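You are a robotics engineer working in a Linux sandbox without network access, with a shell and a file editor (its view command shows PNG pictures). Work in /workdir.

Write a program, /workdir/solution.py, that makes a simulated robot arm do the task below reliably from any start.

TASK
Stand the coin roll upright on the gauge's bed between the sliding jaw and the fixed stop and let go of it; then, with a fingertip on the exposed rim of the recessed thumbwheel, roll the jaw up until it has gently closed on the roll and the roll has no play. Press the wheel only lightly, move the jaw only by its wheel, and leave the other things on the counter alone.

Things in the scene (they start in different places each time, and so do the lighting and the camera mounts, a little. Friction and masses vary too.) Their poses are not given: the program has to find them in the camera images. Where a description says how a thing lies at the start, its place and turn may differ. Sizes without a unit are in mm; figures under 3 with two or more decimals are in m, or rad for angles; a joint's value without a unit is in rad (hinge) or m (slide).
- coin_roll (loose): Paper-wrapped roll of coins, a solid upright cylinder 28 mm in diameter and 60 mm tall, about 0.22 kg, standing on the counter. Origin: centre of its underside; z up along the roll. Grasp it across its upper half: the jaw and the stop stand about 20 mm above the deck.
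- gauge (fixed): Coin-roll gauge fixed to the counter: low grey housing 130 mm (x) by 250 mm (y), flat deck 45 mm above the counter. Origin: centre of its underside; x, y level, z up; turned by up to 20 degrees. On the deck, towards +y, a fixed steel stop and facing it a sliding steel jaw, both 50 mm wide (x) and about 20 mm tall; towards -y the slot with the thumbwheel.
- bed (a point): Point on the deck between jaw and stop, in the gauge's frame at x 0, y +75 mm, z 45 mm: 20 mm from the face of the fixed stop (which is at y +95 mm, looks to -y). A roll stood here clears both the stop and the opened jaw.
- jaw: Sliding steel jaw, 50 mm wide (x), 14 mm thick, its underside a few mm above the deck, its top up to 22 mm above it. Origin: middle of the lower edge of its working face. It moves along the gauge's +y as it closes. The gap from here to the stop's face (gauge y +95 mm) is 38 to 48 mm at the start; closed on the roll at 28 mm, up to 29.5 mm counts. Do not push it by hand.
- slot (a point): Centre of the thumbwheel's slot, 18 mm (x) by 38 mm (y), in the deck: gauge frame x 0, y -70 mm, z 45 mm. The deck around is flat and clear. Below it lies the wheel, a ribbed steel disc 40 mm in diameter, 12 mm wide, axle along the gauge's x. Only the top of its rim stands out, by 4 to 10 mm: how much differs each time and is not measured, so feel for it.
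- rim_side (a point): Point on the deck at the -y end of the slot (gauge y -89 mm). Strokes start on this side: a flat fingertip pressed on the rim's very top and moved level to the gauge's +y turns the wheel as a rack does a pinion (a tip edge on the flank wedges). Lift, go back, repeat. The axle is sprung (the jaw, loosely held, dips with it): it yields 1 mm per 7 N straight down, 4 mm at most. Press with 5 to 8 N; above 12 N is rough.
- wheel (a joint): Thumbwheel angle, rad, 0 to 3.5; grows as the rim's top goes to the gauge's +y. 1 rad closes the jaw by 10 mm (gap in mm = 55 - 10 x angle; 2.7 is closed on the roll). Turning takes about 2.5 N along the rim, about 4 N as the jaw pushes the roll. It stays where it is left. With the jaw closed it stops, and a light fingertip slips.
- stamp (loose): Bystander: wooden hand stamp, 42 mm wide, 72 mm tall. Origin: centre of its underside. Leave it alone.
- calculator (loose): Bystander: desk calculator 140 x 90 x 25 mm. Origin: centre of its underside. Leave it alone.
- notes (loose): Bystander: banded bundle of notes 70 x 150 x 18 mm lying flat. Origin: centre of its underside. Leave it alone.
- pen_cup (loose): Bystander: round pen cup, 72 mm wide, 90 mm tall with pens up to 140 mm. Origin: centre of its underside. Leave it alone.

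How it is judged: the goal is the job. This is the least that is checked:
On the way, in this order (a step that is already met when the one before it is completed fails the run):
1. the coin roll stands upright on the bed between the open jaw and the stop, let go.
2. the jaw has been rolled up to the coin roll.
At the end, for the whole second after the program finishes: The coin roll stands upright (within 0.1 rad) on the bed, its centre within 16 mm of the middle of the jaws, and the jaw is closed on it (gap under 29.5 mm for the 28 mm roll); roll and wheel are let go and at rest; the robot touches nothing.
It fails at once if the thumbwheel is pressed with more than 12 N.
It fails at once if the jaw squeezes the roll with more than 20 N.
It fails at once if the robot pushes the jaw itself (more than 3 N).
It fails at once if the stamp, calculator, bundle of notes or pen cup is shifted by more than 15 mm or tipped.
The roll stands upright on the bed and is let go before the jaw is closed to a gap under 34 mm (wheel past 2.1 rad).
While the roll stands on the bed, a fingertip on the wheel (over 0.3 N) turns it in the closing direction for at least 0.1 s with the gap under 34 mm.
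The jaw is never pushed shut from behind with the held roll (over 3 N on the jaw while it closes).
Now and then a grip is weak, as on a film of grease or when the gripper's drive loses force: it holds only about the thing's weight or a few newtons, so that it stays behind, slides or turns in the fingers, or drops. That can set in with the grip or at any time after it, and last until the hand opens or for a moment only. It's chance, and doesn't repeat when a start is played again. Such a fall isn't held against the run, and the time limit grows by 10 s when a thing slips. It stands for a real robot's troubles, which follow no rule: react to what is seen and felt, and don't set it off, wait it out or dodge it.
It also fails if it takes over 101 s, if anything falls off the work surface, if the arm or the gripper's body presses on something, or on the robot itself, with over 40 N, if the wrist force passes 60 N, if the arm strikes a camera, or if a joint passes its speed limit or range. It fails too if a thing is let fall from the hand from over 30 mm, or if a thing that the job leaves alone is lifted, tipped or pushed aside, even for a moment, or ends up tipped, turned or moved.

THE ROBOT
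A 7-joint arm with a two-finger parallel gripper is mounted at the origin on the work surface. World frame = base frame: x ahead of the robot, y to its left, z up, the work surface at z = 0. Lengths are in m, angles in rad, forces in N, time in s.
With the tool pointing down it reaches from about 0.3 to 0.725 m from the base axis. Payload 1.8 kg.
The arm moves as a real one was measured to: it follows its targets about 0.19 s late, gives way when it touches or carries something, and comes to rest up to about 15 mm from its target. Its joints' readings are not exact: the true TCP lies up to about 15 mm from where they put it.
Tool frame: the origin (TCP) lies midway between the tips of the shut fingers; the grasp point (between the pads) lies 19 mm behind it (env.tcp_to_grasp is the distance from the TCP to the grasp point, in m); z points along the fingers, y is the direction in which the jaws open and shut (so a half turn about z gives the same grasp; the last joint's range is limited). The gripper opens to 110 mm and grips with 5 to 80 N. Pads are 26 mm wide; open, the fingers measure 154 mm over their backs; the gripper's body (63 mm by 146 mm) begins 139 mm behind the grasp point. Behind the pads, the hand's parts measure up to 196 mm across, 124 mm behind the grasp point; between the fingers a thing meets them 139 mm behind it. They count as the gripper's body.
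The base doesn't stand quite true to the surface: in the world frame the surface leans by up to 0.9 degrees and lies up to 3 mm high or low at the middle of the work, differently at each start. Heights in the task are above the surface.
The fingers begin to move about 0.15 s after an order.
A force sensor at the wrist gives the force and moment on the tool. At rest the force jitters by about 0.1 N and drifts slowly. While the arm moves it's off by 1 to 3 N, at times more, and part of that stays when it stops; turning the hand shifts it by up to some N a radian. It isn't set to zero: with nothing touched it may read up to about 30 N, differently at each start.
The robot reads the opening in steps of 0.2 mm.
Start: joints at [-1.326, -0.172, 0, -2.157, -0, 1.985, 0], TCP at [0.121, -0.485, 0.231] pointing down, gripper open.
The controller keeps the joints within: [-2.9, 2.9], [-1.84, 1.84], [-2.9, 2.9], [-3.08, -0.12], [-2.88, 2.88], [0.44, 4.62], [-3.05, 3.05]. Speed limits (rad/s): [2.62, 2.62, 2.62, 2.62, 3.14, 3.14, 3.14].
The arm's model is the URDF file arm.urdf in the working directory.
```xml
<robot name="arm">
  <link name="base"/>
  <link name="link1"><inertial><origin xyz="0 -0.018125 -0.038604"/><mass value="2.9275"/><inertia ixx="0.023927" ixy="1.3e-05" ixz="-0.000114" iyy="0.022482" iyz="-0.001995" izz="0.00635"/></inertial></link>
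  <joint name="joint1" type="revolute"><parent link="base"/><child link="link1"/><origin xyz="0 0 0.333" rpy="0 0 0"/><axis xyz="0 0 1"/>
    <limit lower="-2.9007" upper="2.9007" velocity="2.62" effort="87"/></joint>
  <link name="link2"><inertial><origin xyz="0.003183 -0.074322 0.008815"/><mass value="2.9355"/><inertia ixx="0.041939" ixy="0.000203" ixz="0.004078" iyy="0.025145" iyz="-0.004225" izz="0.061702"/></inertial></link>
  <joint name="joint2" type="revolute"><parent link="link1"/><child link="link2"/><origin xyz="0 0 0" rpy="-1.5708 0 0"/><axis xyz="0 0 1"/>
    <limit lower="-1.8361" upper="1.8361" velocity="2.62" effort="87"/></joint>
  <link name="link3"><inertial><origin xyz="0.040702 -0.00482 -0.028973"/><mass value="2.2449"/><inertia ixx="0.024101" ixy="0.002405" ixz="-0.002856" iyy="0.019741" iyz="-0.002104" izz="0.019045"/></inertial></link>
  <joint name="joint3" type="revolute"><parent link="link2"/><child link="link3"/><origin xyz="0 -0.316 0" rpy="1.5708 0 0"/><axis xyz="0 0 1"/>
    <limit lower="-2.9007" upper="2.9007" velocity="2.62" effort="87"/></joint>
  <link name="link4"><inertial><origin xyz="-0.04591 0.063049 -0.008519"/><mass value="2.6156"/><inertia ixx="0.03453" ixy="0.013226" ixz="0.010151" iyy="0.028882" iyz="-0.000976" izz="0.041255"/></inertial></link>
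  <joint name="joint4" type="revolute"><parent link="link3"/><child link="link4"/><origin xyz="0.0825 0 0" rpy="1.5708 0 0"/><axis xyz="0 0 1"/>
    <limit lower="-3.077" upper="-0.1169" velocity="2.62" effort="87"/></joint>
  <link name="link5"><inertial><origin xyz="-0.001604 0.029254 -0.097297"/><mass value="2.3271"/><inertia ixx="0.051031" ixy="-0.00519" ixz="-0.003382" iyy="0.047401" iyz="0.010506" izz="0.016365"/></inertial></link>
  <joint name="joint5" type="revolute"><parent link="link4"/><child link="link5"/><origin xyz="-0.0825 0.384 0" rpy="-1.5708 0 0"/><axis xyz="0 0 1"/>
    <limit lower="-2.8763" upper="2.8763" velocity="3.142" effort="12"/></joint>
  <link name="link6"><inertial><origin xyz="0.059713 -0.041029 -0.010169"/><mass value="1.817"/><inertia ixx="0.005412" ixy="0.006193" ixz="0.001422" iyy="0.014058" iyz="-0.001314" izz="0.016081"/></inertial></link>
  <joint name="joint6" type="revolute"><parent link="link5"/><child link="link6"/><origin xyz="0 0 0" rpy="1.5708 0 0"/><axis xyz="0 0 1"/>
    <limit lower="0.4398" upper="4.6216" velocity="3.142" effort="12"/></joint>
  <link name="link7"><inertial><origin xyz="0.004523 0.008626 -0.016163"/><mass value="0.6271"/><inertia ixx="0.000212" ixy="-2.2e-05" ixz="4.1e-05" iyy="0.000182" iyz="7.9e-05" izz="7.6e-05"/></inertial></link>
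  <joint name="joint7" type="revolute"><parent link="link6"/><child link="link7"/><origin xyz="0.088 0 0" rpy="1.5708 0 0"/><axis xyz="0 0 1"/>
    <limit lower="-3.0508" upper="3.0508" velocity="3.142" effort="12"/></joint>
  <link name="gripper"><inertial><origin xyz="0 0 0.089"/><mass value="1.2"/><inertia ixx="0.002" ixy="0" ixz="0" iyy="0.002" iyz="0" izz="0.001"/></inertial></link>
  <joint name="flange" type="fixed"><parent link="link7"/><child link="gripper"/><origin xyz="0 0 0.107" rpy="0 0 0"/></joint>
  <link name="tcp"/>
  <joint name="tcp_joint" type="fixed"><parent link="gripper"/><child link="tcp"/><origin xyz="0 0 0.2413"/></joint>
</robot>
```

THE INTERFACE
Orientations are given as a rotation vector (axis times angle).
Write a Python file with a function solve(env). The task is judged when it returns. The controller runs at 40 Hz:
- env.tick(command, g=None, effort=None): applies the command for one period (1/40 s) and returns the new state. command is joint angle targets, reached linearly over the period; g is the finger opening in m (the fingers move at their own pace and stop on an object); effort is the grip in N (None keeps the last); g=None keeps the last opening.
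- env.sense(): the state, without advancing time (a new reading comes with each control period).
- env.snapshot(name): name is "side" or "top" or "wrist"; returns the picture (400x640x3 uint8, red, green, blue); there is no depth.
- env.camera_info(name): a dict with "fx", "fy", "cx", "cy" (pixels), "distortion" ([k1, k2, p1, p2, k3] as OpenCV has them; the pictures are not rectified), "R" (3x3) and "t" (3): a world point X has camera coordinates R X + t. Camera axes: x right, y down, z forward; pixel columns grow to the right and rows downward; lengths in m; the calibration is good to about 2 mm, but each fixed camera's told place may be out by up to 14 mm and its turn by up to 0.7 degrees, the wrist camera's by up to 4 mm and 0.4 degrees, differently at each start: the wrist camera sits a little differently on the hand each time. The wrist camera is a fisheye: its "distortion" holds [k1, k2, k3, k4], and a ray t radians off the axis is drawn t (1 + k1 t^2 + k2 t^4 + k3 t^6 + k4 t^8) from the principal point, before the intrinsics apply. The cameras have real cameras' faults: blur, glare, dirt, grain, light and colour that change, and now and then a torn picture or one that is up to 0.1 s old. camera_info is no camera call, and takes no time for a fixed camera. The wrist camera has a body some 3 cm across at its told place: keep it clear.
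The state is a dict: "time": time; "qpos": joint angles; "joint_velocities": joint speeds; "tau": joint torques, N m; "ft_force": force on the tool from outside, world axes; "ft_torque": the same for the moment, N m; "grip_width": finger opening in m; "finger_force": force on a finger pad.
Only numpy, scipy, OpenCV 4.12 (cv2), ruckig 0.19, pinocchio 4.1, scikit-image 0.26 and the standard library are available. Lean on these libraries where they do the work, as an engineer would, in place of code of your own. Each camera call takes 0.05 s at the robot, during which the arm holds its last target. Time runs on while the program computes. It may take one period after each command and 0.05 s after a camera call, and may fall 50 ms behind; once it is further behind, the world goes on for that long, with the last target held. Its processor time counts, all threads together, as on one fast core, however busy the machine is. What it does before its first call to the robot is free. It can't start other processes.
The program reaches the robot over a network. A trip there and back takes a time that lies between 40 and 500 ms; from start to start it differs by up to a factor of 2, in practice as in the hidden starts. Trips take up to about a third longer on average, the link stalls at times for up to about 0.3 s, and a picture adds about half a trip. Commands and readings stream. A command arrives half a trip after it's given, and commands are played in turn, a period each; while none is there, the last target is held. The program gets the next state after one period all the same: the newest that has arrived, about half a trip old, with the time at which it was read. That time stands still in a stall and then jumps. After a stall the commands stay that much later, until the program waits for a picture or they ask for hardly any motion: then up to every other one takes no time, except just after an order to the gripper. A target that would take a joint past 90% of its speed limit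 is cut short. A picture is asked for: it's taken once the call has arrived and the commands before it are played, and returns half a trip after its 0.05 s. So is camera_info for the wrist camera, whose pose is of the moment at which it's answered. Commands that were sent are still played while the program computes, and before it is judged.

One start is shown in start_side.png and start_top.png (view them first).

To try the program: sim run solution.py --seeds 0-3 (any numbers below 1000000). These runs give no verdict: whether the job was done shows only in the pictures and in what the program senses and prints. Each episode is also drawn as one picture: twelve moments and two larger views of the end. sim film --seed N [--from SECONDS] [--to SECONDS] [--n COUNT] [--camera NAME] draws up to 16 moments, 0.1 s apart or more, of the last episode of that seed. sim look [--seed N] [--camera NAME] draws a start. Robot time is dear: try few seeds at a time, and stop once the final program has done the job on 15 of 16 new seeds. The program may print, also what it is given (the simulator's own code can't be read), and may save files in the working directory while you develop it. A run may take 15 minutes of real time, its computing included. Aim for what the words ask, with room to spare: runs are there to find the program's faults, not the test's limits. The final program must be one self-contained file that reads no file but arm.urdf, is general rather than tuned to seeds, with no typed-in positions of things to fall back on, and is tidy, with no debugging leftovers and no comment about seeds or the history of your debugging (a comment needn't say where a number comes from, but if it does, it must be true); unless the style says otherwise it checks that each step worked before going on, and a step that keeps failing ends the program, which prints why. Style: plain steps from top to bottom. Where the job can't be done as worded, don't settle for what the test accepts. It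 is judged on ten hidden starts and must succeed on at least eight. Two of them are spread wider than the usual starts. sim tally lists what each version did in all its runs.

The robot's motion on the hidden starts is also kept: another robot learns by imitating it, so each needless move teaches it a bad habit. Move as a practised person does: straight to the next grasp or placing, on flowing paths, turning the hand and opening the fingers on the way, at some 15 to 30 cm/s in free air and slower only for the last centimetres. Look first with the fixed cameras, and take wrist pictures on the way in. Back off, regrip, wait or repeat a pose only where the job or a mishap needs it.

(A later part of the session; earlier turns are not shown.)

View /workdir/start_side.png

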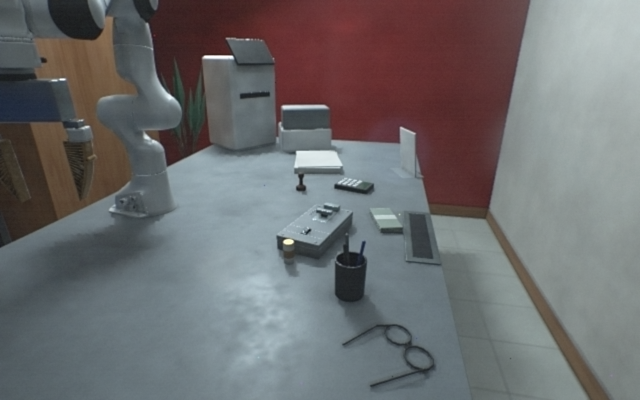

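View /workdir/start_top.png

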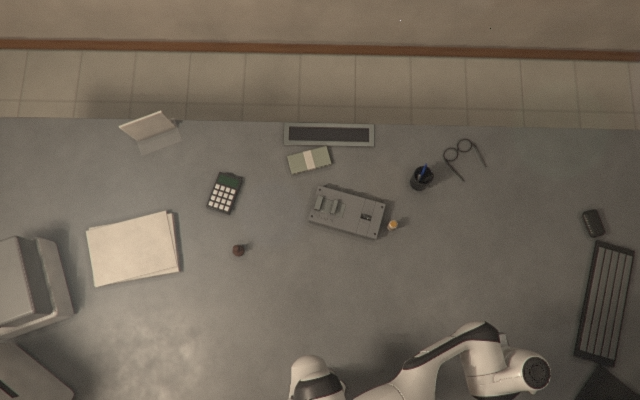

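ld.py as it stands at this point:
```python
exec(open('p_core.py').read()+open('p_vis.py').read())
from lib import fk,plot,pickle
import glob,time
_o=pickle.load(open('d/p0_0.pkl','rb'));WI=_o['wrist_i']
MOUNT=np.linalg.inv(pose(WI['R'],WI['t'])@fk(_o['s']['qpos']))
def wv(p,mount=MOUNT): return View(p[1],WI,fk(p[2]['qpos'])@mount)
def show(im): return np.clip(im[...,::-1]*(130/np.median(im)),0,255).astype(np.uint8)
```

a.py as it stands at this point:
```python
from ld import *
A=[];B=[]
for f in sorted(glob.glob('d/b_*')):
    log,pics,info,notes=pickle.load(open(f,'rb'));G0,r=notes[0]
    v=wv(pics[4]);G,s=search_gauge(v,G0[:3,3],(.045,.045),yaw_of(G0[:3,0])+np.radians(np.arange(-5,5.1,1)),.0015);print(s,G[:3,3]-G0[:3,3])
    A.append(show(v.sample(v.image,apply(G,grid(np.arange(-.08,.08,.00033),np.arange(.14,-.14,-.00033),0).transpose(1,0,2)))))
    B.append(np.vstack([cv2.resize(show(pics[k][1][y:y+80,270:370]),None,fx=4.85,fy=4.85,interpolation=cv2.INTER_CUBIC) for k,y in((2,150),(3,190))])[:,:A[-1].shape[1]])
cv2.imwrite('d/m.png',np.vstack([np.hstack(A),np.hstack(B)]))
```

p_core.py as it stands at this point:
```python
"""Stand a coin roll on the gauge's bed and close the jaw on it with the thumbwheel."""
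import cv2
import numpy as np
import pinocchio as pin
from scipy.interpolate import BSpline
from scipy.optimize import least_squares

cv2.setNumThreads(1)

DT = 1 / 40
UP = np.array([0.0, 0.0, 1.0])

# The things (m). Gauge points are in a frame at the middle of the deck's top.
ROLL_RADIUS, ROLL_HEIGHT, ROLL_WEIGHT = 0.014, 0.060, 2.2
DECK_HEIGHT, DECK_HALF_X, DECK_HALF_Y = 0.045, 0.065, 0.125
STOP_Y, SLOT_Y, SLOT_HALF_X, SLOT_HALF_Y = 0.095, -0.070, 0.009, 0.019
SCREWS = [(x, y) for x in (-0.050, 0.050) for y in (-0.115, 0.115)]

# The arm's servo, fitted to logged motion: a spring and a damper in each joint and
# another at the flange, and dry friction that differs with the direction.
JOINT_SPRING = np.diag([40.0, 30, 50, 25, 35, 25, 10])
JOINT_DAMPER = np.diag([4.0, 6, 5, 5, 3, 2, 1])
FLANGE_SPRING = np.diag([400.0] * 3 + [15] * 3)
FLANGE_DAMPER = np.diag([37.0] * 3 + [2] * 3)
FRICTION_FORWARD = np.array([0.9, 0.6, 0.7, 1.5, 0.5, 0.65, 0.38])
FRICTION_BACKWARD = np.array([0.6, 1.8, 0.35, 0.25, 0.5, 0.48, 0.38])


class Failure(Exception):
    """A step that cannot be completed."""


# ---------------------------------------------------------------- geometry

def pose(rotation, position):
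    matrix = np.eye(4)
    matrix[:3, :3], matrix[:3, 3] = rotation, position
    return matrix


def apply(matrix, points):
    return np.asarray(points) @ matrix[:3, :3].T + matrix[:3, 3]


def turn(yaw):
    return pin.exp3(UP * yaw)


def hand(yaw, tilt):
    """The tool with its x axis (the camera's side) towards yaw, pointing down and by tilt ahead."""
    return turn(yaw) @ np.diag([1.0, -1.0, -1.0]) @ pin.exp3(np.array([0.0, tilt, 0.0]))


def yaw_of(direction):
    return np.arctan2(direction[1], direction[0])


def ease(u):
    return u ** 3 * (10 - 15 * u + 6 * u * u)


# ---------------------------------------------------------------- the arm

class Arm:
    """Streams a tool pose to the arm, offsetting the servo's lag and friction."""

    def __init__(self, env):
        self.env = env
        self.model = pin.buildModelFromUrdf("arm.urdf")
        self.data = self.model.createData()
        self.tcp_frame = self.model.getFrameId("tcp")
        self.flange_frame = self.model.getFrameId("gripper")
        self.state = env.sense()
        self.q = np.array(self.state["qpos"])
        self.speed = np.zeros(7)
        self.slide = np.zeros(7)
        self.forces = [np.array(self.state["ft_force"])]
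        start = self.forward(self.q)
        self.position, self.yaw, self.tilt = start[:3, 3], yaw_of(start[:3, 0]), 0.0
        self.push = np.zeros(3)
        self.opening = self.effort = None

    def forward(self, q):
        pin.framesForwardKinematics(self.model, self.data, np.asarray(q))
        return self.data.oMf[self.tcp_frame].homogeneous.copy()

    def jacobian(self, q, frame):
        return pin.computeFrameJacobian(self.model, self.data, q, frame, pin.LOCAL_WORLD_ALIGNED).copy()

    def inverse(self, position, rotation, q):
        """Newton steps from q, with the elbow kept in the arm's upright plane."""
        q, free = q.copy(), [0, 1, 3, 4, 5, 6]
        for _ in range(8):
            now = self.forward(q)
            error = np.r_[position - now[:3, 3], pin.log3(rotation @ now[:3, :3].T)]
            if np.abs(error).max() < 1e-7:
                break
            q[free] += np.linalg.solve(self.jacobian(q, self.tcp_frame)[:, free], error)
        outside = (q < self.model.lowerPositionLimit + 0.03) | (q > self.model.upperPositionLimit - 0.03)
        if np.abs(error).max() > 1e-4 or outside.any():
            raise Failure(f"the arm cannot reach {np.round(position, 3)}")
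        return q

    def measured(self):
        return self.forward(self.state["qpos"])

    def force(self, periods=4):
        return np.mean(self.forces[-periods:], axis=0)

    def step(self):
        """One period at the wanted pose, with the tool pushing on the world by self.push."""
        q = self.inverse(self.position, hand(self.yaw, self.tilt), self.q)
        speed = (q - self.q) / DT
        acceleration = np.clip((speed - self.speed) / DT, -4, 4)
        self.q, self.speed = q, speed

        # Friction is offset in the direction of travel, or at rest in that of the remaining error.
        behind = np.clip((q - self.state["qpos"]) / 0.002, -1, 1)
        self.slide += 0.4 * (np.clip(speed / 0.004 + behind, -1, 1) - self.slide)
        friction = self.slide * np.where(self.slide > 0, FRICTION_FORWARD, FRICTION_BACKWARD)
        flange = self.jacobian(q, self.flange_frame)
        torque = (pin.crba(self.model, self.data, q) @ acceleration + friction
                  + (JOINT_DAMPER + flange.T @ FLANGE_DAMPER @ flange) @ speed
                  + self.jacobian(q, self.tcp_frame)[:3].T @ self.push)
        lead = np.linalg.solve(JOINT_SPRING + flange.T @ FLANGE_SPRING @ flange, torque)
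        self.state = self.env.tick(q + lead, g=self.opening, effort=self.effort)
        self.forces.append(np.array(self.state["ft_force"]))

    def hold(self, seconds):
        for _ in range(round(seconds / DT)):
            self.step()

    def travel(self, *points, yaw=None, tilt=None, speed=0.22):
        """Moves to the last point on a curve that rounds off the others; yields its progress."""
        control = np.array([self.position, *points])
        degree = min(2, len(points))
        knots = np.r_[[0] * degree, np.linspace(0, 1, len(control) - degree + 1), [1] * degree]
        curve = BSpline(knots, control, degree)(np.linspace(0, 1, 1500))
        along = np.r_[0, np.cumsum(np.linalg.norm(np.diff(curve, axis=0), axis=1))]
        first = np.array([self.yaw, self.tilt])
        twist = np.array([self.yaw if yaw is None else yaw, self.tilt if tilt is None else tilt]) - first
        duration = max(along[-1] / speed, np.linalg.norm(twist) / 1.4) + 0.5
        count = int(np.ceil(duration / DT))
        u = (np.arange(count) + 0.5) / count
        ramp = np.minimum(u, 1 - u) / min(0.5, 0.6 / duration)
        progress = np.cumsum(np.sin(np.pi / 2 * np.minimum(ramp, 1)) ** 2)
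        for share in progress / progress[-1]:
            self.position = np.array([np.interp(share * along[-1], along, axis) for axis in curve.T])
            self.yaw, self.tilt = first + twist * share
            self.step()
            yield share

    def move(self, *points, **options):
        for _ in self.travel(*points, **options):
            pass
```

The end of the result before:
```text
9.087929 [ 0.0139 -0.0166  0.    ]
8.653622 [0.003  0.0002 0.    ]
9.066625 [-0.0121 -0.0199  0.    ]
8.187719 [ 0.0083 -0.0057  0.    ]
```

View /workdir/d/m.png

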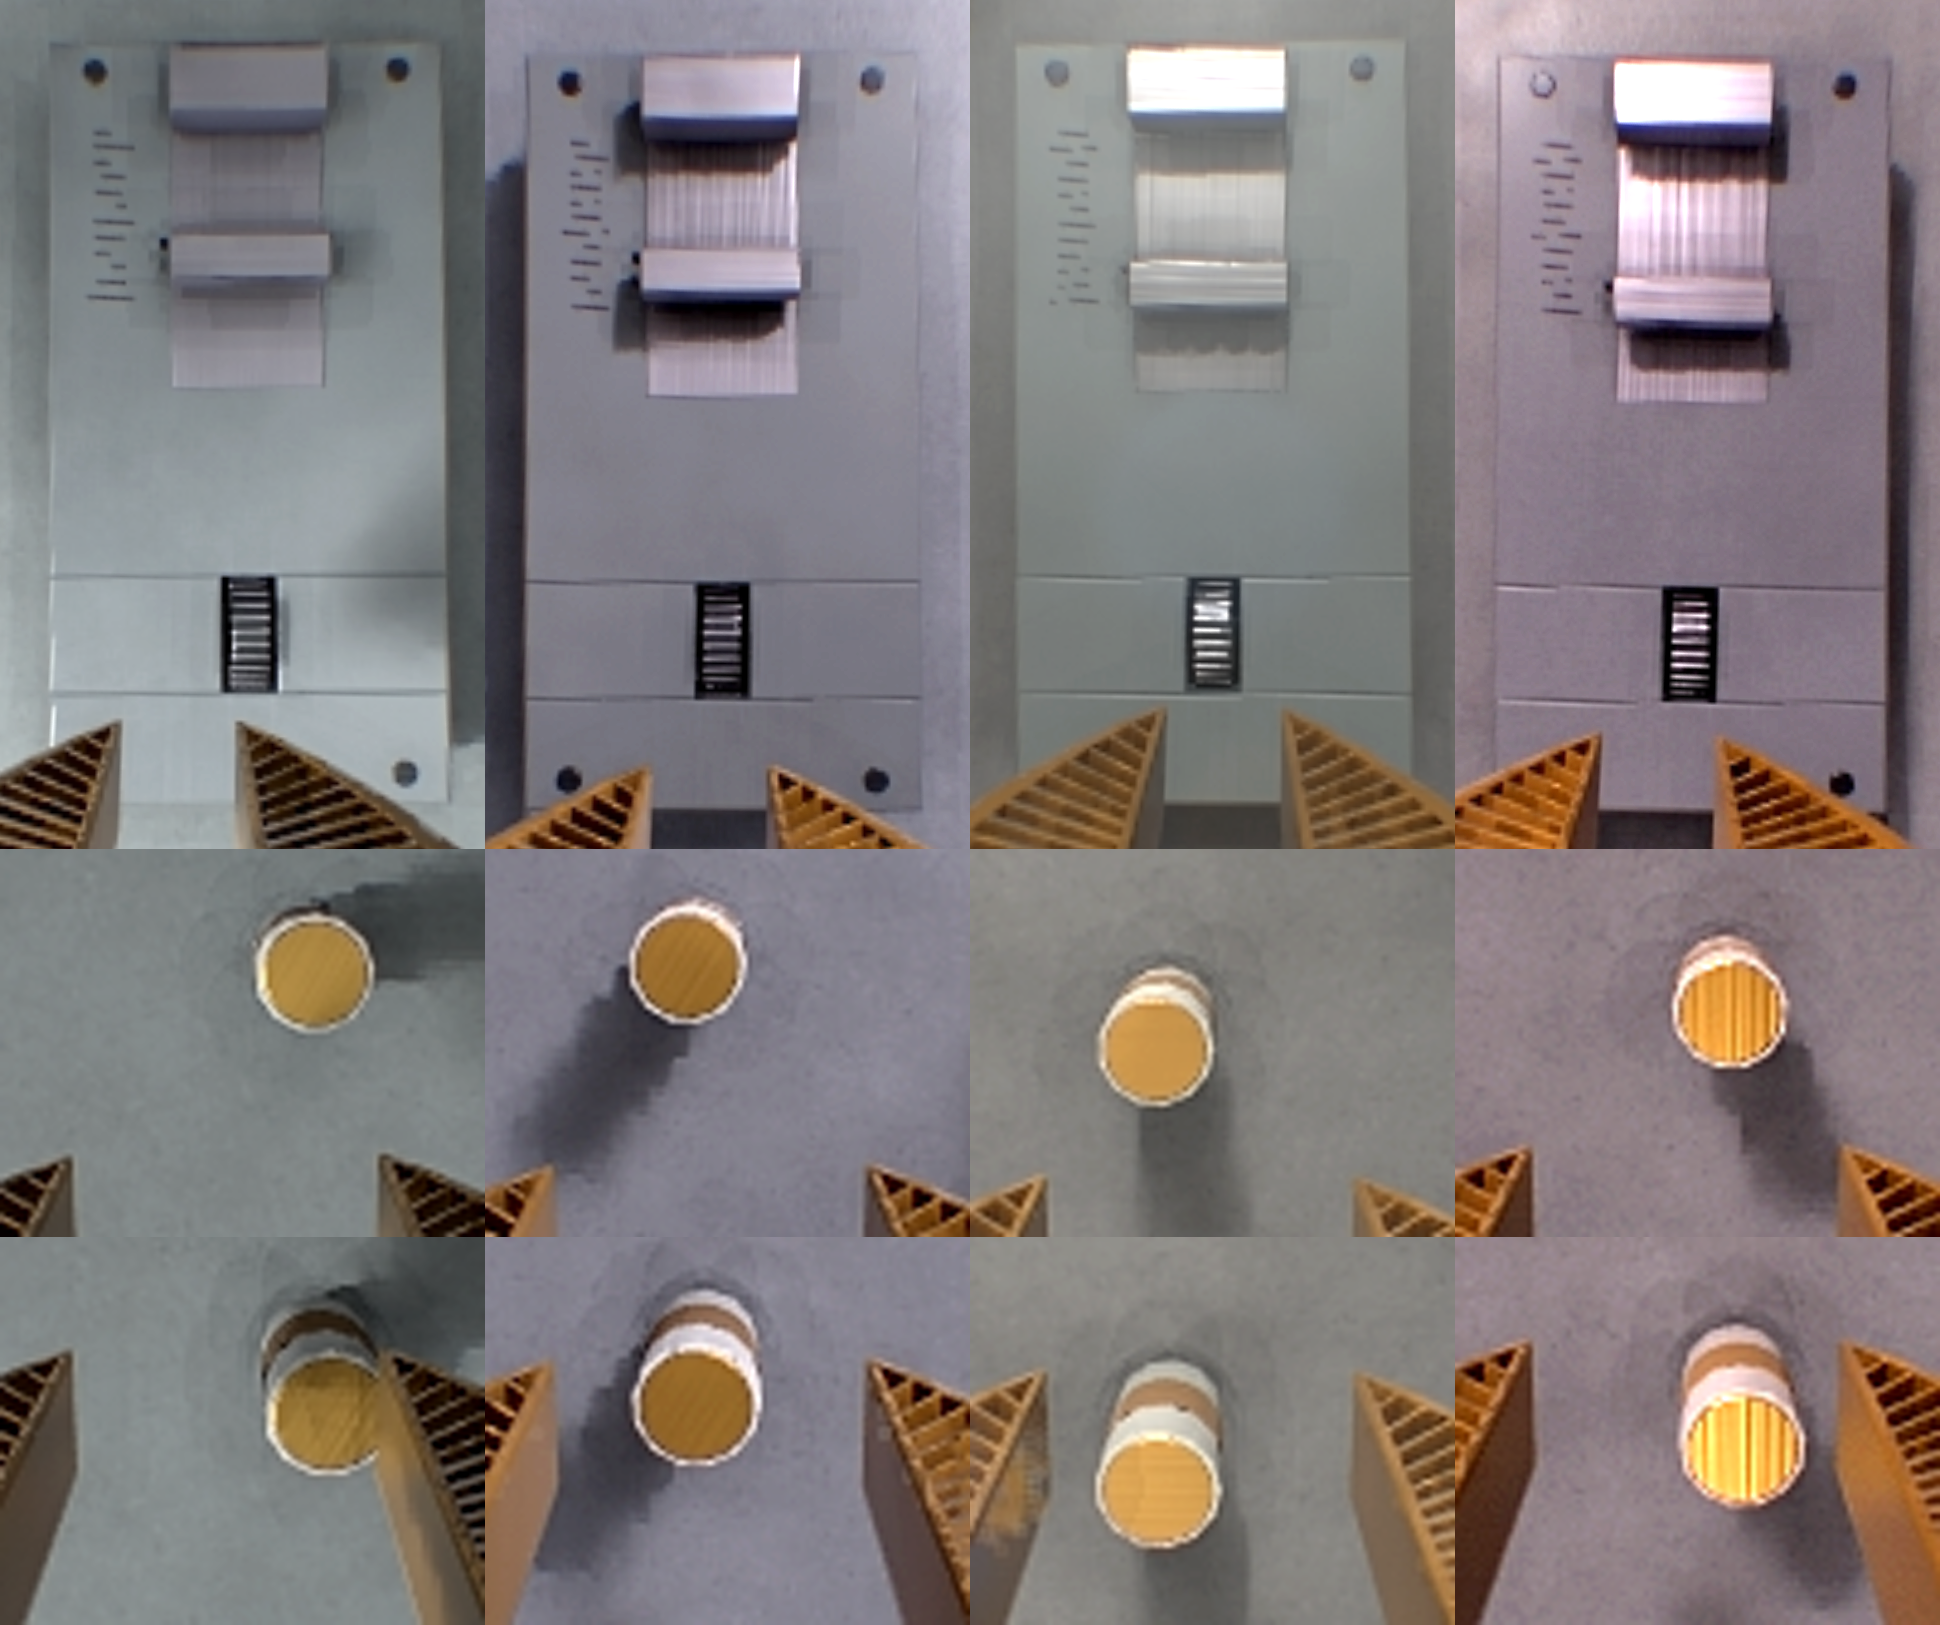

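```bash
cd /workdir; cat >> p_vis.py <<'E'

def line(start, end, rise=0, pieces=1):
    """Level edge pieces; rise is +1 where the layer is higher to the left of them, 0 if unknown."""
    points = np.linspace(start, end, pieces + 1)
    return [np.r_[a, b, rise] for a, b in zip(points, points[1:])]


def circle(centre, radius, rise=0, pieces=8):
    """Tangents to a level circle, with its inside to their left."""
    spokes = [turn(a) for a in np.arange(pieces) * 2 * np.pi / pieces]
    half = radius * min(0.25, np.pi / pieces)
    return [np.r_[centre + s @ [radius, -half, 0], centre + s @ [radius, half, 0], rise] for s in spokes]


def outline(x, y_low, y_high, z, rise=0, pieces=(1, 1)):
    corners = [(-x, y_low, z), (x, y_low, z), (x, y_high, z), (-x, y_high, z)]
    return sum((line(corners[k], corners[(k + 1) % 4], rise, pieces[k % 2]) for k in range(4)), [])


def edge_strength(view, layer, edges, placement, offsets):
    """How strongly each edge shows when it is shifted to its left by each of the offsets."""
    start, end, rise = edges[:, :3], edges[:, 3:6], edges[:, 6:]
    left = np.cross(UP, end - start)
    left /= np.linalg.norm(left, axis=1, keepdims=True)
    points = np.linspace(start, end, 7)[:, :, None] + offsets[:, None] * left[:, None]
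    values = view.sample(layer, apply(placement, points).reshape(-1, len(offsets), 3))
    profile = values.reshape(7, len(edges), -1).mean(axis=0)
    step = offsets[1] - offsets[0]
    slope = gaussian_filter1d(profile, 0.0006 / step, axis=1, order=1, mode="nearest") * 0.002 / step
    return np.where(rise == 0, np.abs(slope), slope * rise), left


def fit_edges(view, layer, edges, placement, spread, reaches, faint):
    """Moves a model until its edges lie on the picture's. Returns it and the share of edges found.

    spread: how far the model may be off, along and about its axes. faint: a weak edge's strength.
    """
    def placed(x):
        return placement @ pose(pin.exp3(x[3:] * spread[3:]), x[:3] * spread[:3])

    edges, spread, x = np.array(edges), np.array(spread), np.zeros(6)
    middle = (edges[:, :3] + edges[:, 3:6]) / 2
    for reach in reaches:
        now, offsets = placed(x), np.arange(-reach - 0.002, reach + 0.002, 0.0001)
        strength, left = edge_strength(view, layer, edges, now, offsets)
        peak = np.argmax(strength * np.exp(-0.5 * (offsets / reach) ** 2), axis=1)
        weight = np.clip(strength[np.arange(len(edges)), peak] / faint, 0, 1)
        seen = view.project(apply(now, middle + offsets[peak, None] * left))
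        along = view.project(apply(now, edges[:, 3:6])) - view.project(apply(now, edges[:, :3]))
        across = along[:, ::-1] * [1, -1] / np.linalg.norm(along, axis=1, keepdims=True)

        def misses(x):
            return np.sum((view.project(apply(placed(x), middle)) - seen) * across, axis=1)

        scale = max(0.4, reach * 250)
        for _ in range(3):
            trust = weight / np.sqrt(1 + (misses(x) / scale) ** 2) / 0.5
            x = least_squares(lambda x: np.r_[misses(x) * trust, x], x, method="lm", max_nfev=14).x
    return placed(x), np.mean((np.abs(misses(x)) < 0.8) & (weight > 0.5))

E
sed -i 's/^from scipy.optimize/from scipy.ndimage import gaussian_filter1d\nfrom scipy.optimize/' p_core.py
cat > a.py <<'E'
from ld import *
np.set_printoptions(precision=1,suppress=True,linewidth=200)
parts=dict(deck=outline(.065,-.125,.125,0,0,(4,10)),slot=outline(.009,-.089,-.051,0,-1,(1,3)),scr=sum((circle(np.array([x,y,0]),.004) for x,y in SCREWS),[]),
 plate=line((-.025,.011,0),(.025,.011,0),0,3),stop=outline(.025,.095,.115,.02,0,(3,1)))
def vis(v,G,E):
    E=np.array(E);p=v.project(apply(G,(E[:,:3]+E[:,3:6])/2));return E[(p[:,1]<203+.5*np.maximum(0,abs(p[:,0]-318)-25))&(p[:,1]>4)]
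A=[];B=[];R={}
for f in sorted(glob.glob('d/b_*')):
    log,pics,info,notes=pickle.load(open(f,'rb'));G0,r=notes[0];print(f)
    v=wv(pics[4]);G1,s=search_gauge(v,G0[:3,3],(.045,.045),yaw_of(G0[:3,0])+np.radians(np.arange(-5,5.1,1)),.0015)
    for k in(4,6,5):
        v=wv(pics[k]);t=time.time();E=vis(v,G1,parts['deck']+parts['slot']+parts['scr'])
        G,s=fit_edges(v,v.shade,E,G1,[.005,.005,.008,.015,.015,.03],[.005,.003,.002,.001],.04);G1=G
        print(k,round(s,2),apply(G,[0,.075,0])*1e3,apply(G,[0,-.07,0])*1e3,np.degrees(pin.log3(G[:3,:3])),round(time.time()-t,3))
        if k!=5:
          for n,E in parts.items():
            o=np.arange(-.004,.004,.0001);st,_=edge_strength(v,v.shade,np.array(E),G,o);R.setdefault(n,[]).append(o[st.argmax(1)]*1e3)
    v=wv(pics[2]);T=fk(pics[2][2]['qpos'])
    A.append(show(v.sample(v.image,apply(T,grid(np.arange(.03,-.02,-.0001),np.arange(-.06,.06,.0001),0)))))
    for k in(2,3):
        v=wv(pics[k])
        if k==2:c,s=spot_roll(v,r+[0,.01,0],(.04,.03),.001)
        C,s=fit_edges(v,orange(v.image),circle(np.zeros(3),.0125,1,24),pose(np.eye(3),c),[.005,.005,.02,1e-4,1e-4,1e-4],[.004,.002,.001],.1);print('roll',C[:3,3]*1e3,s)
for n in R:print(n,np.median(R[n],0))
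cv2.imwrite('d/m.png',np.vstack(A))
E
python3 a.py
```

View /workdir/d/m.png

```text
d/b_10065.pkl
4 0.98 [593.8  24.6  45.5] [ 553.3 -114.7   47.1] [ -0.6   0.3 -16.2] 0.057
6 1.0 [594.2  26.9  46. ] [ 554.  -112.4   47.9] [ -0.7   0.4 -16.1] 0.054
5 1.0 [598.4  26.2  49. ] [ 557.3 -112.9   50.7] [ -0.6   0.5 -16.4] 0.03
roll [ 608.5 -267.1   47.4] 1.0
roll [ 608.7 -270.8   44.4] 1.0
d/b_4018.pkl
4 1.0 [557.2  -3.   45.1] [ 566.4 -147.7   46.8] [-0.7 -0.8  3.7] 0.033
6 1.0 [557.    0.2  44.5] [ 567.  -144.4   46.9] [-1.  -0.9  4. ] 0.029
5 0.96 [561.3   1.   48.1] [ 570.9 -143.7   50.3] [-0.8 -1.   3.8] 0.028
roll [ 488.6 -370.8   43.9] 1.0
roll [ 491.1 -371.    49.4] 1.0
d/b_766.pkl
4 1.0 [570.3 155.5  44.6] [530.1  16.2  44.4] [ -0.   -0.6 -16.1] 0.049
6 1.0 [569.8 157.6  45.3] [530.1  18.2  45. ] [  0.   -0.7 -15.9] 0.053
5 0.91 [572.6 156.4  49. ] [532.1  17.2  48.3] [  0.2  -0.8 -16.2] 0.044
roll [ 548.2 -329.5   48.1] 1.0
roll [ 549.5 -328.9   53. ] 1.0
d/b_980.pkl
4 1.0 [536.7  41.4  42.2] [ 515.5 -102.    42.1] [ 0.  -0.6 -8.4] 0.064
6 1.0 [536.6  44.   43.4] [515.8 -99.5  43. ] [ 0.1 -1.1 -8.2] 0.048
5 1.0 [539.8  43.3  46.2] [ 519.9 -100.3   45.4] [ 0.2 -1.2 -7.9] 0.05
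roll [ 478.6 -332.3   46.7] 1.0
roll [ 480.5 -330.5   54.7] 1.0
deck [-0.6 -0.1 -0.4 -0.5  0.1 -0.2 -0.2  0.   0.  -0.   0.1  0.2  0.5  0.5 -0.1  2.   1.9 -0.   0.2  0.6  0.3  0.1  0.  -0.  -0.  -0.2 -0.2 -0.3]
slot [-0.3  0.1  0.2  0.2  0.6 -0.  -0.2 -0. ]
scr [-0.6 -2.4  0.2  0.1 -1.  -0.4  0.7 -0.6  0.4  0.6  0.1  0.1 -0.2  0.5  0.2  0.1 -0.1  0.6  1.6  0.9  0.7 -0.2 -1.1 -0.3  0.2 -0.2 -0.3  0.2  0.5  0.4  0.4  0.4]
plate [-0.4 -0.3 -0.5]
stop [-0.2 -0.4 -0.2  1.1  1.3  1.3  1.   0.5]
```

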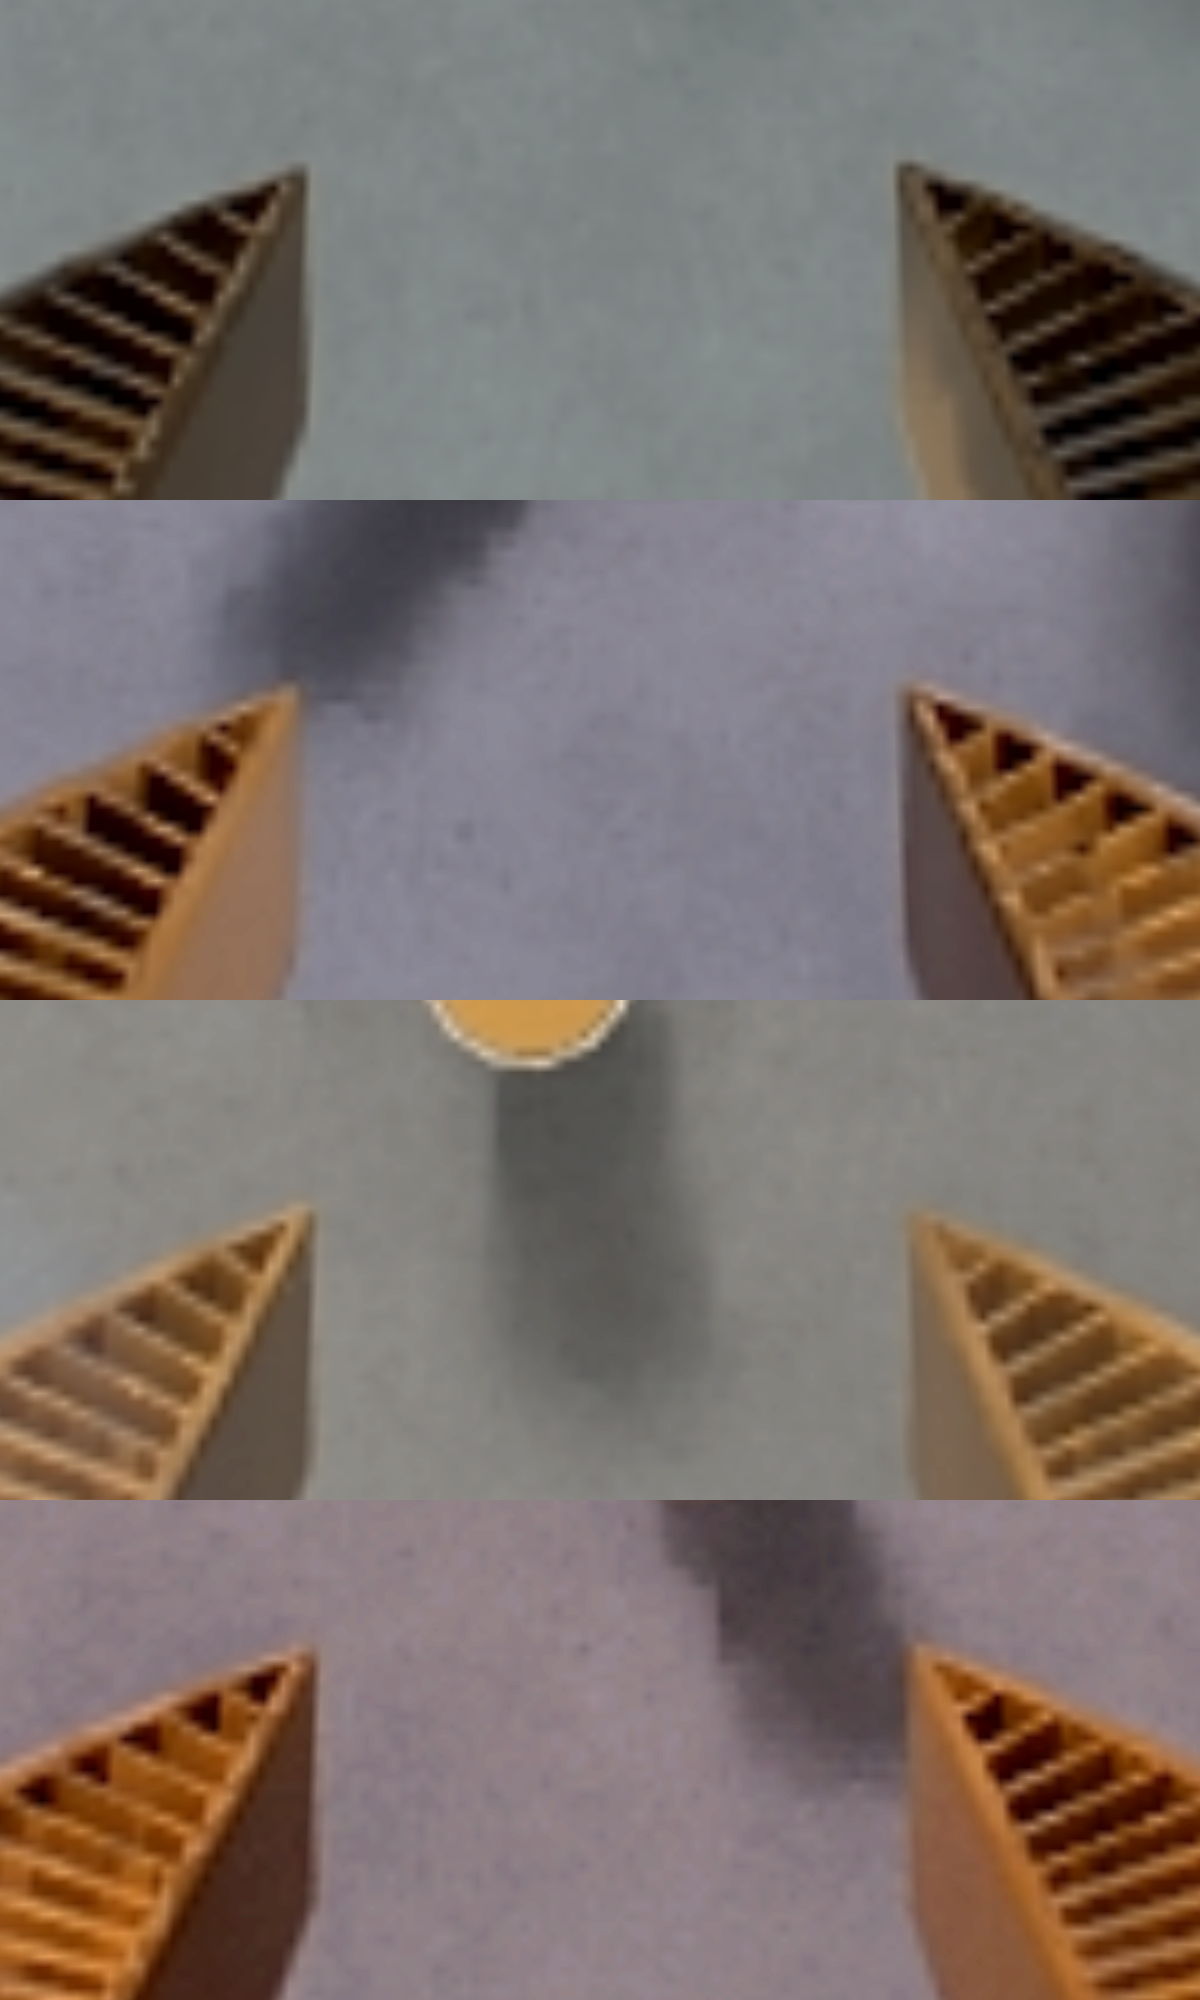

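```bash
cd /workdir; cat > p_things.py <<'E'

DECK_EDGES = np.array(
    outline(DECK_HALF_X, -DECK_HALF_Y, DECK_HALF_Y, 0, pieces=(6, 12))
    + outline(SLOT_HALF_X, SLOT_Y - SLOT_HALF_Y, SLOT_Y + SLOT_HALF_Y, 0, rise=-1, pieces=(1, 4))
    + sum((circle(np.array([x, y, 0]), SCREW_RADIUS) for x, y in SCREWS), []))
STOP_EDGES = np.array(line((-JAW_HALF_X, STOP_Y, STOP_HEIGHT), (JAW_HALF_X, STOP_Y, STOP_HEIGHT), pieces=4))


def in_sight(view, placement, edges):
    """The edges that are in the wrist picture and not behind the fingers."""
    column, row = view.project(apply(placement, (edges[:, :3] + edges[:, 3:6]) / 2)).T
    return edges[(row > 4) & (row < 200 + 0.5 * np.maximum(0, np.abs(column - view.centre[0]) - 25))]


def shift_gauge(view, gauge, reach, cell=0.001):
    """The level shift and turn of the gauge, within reach, at which its edges show best."""
    inner = round(reach / cell)
    half = np.round(np.array([DECK_HALF_X, DECK_HALF_Y]) / cell).astype(int) + inner + 2
    plane = grid(np.arange(-half[0], half[0] + 1) * cell, np.arange(-half[1], half[1] + 1) * cell, 0)
    edges = in_sight(view, gauge, DECK_EDGES)
    best_score, best = -np.inf, None
    for yaw in np.radians(np.arange(-4, 5)):
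        turned = gauge @ pose(turn(yaw), np.zeros(3))
        shade = blur(view.sample(view.shade, apply(turned, plane)), 1)
        slopes = np.gradient(shade)
        score = 0
        for edge in edges:
            left = np.cross(UP, edge[3:6] - edge[:3])
            corners = np.round(np.linspace(edge[:2], edge[3:5], 5) / cell).astype(int) + half - inner
            slope = sum(slopes[k][i:i + 2 * inner + 1, j:j + 2 * inner + 1] * left[k]
                        for i, j in corners for k in (0, 1)) / (5 * np.linalg.norm(left))
            score = score + np.tanh((slope * edge[6] if edge[6] else np.abs(slope)) / 0.02)
        if score.max() > best_score:
            offset = (np.array(np.unravel_index(score.argmax(), score.shape)) - inner) * cell
            best_score, best = score.max(), turned @ pose(np.eye(3), np.r_[offset, 0])
    return best


def fit_gauge(view, gauge, reach=None):
    """The gauge's pose in a wrist picture, searched for within reach if given; None if not seen."""
    if reach:
        gauge = shift_gauge(view, gauge, reach)
    edges = in_sight(view, gauge, np.vstack([DECK_EDGES, STOP_EDGES]))
    gauge, share = fit_edges(view, view.shade, edges, gauge, [0.005, 0.005, 0.006, 0.01, 0.01, 0.02],
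                             [0.004, 0.003, 0.002, 0.001], faint=0.04)
    return gauge if share > 0.55 else None


def fit_roll(view, top, spread, reaches=(0.004, 0.002, 0.001)):
    """The centre of the brass disc on the roll's top, near the given place; None if not seen."""
    disc, share = fit_edges(view, orange(view.image), circle(np.zeros(3), DISC_RADIUS, rise=1, pieces=24),
                            pose(np.eye(3), top), [*spread, 0, 0, 0], reaches, faint=0.1)
    return disc[:3, 3] if share > 0.7 else None


def fit_fingertips(view, tool, opening):
    """The tool's pose by the outline of its open fingertips; None if not seen."""
    y = opening / 2
    edges = (line((0.010, y, 0), (-0.010, y, 0), 1, 3) + line((-0.010, -y, 0), (0.010, -y, 0), 1, 3)
             + line((0.0072, y + 0.015, 0), (0.0123, y + 0.003, 0), 1, 2)
             + line((0.0123, -y - 0.003, 0), (0.0072, -y - 0.015, 0), 1, 2))
    layer = orange(view.image) - 0.3 * view.shade
    seen, share = fit_edges(view, layer, edges, tool, [0.003, 0.003, 0.002, 0, 0, 0],
                            [0.006, 0.003, 0.001], faint=0.06)
    return seen if share > 0.7 else None


def measure_gap(view, gauge):
    """The gap between the jaw and the stop, from the edges of the jaw's top seen from behind."""
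    back, x = STOP_Y - JAW_THICKNESS, JAW_HALF_X - 0.002
    edges = np.array(line((-x, back, JAW_HEIGHT), (x, back, JAW_HEIGHT), rise=1, pieces=4)
                     + line((-x, STOP_Y, JAW_HEIGHT), (x, STOP_Y, JAW_HEIGHT), pieces=6)[::5])
    offsets = np.arange(-0.054, -0.023, 0.0001)
    strength, _ = edge_strength(view, view.shade, edges, gauge, offsets)
    score = (np.sign(strength) * np.sqrt(np.abs(strength))).mean(axis=0)
    return -offsets[score.argmax()] if score.max() > 0.15 else None

E
python3 - <<'E'
s=open('p_core.py').read()
s=s.replace("SCREWS = [","JAW_HALF_X, JAW_THICKNESS, JAW_HEIGHT, STOP_HEIGHT = 0.025, 0.014, 0.022, 0.020\nDISC_RADIUS, SCREW_RADIUS = 0.012, 0.0037\nSCREWS = [")
open('p_core.py','w').write(s)
E
sed -i "1s/.*/exec(open('p_core.py').read()+open('p_vis.py').read()+open('p_things.py').read())/" ld.py
cat > a.py <<'E'
from ld import *
np.set_printoptions(precision=1,suppress=True,linewidth=200)
A=[]
for f in sorted(glob.glob('d/b_*')):
    log,pics,info,notes=pickle.load(open(f,'rb'));G0,r=notes[0];print(f)
    for k in(2,3):
        T=fk(pics[k][2]['qpos']);S=fit_fingertips(wv(pics[k]),T,pics[k][2]['grip_width']);print('tip',None if S is None else (np.linalg.inv(T)@S)[:3,3]*1e3)
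    for k in(4,5,6):
        v=wv(pics[k]);t=time.time();G=fit_gauge(v,G0,.03);print(k,apply(G,[0,.075,0])*1e3,np.degrees(pin.log3(G[:3,:3])),round(time.time()-t,3),measure_gap(v,G))
    A.append(show(v.sample(v.image,apply(G,grid(np.arange(-.04,.04,.0002),np.arange(.13,0,-.0002),.022).transpose(1,0,2)))))
    y=int((.13-.095+measure_gap(v,G))/.0002);A[-1][[y,y+70],:60]=(0,0,255)
cv2.imwrite('d/m.png',np.hstack(A))
E
python3 a.py
```

View /workdir/d/m.png

```text
d/b_10065.pkl
tip None
tip None
4 [593.7  24.3  45.7] [ -0.3   0.2 -16.2] 0.256 0.03829999999999955
5 [598.4  26.3  48.5] [  0.    0.  -16.3] 0.192 0.052499999999999956
6 [594.1  26.6  46.2] [ -0.3   0.2 -16.1] 0.231 0.03889999999999957
d/b_4018.pkl
tip None
tip None
4 [557.1  -3.2  44.5] [-0.5 -0.3  3.7] 0.225 0.04319999999999969
5 [561.6   1.3  47.9] [-0.2 -0.1  4.1] 0.171 0.039199999999999575
6 [557.1  -0.2  44.5] [-0.1 -0.3  3.9] 0.207 0.042699999999999676
d/b_766.pkl
tip None
tip None
4 [570.4 155.8  44. ] [ -0.1  -0.3 -16.1] 0.197 0.046199999999999776
5 [572.4 156.2  49. ] [  0.1  -0.  -16.6] 0.118 0.04209999999999966
6 [570.  157.9  44.5] [ -0.2  -0.2 -15.9] 0.15 0.046199999999999776
d/b_980.pkl
tip None
tip None
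4 [536.9  41.8  41.8] [-0.1 -0.4 -8.5] 0.198 0.049999999999999885
5 [540.   43.1  46.5] [ 0.1 -0.1 -7.9] 0.158 0.026699999999999217
6 [536.9  44.1  42.9] [-0.1 -0.5 -8.3] 0.208 0.04979999999999988
```

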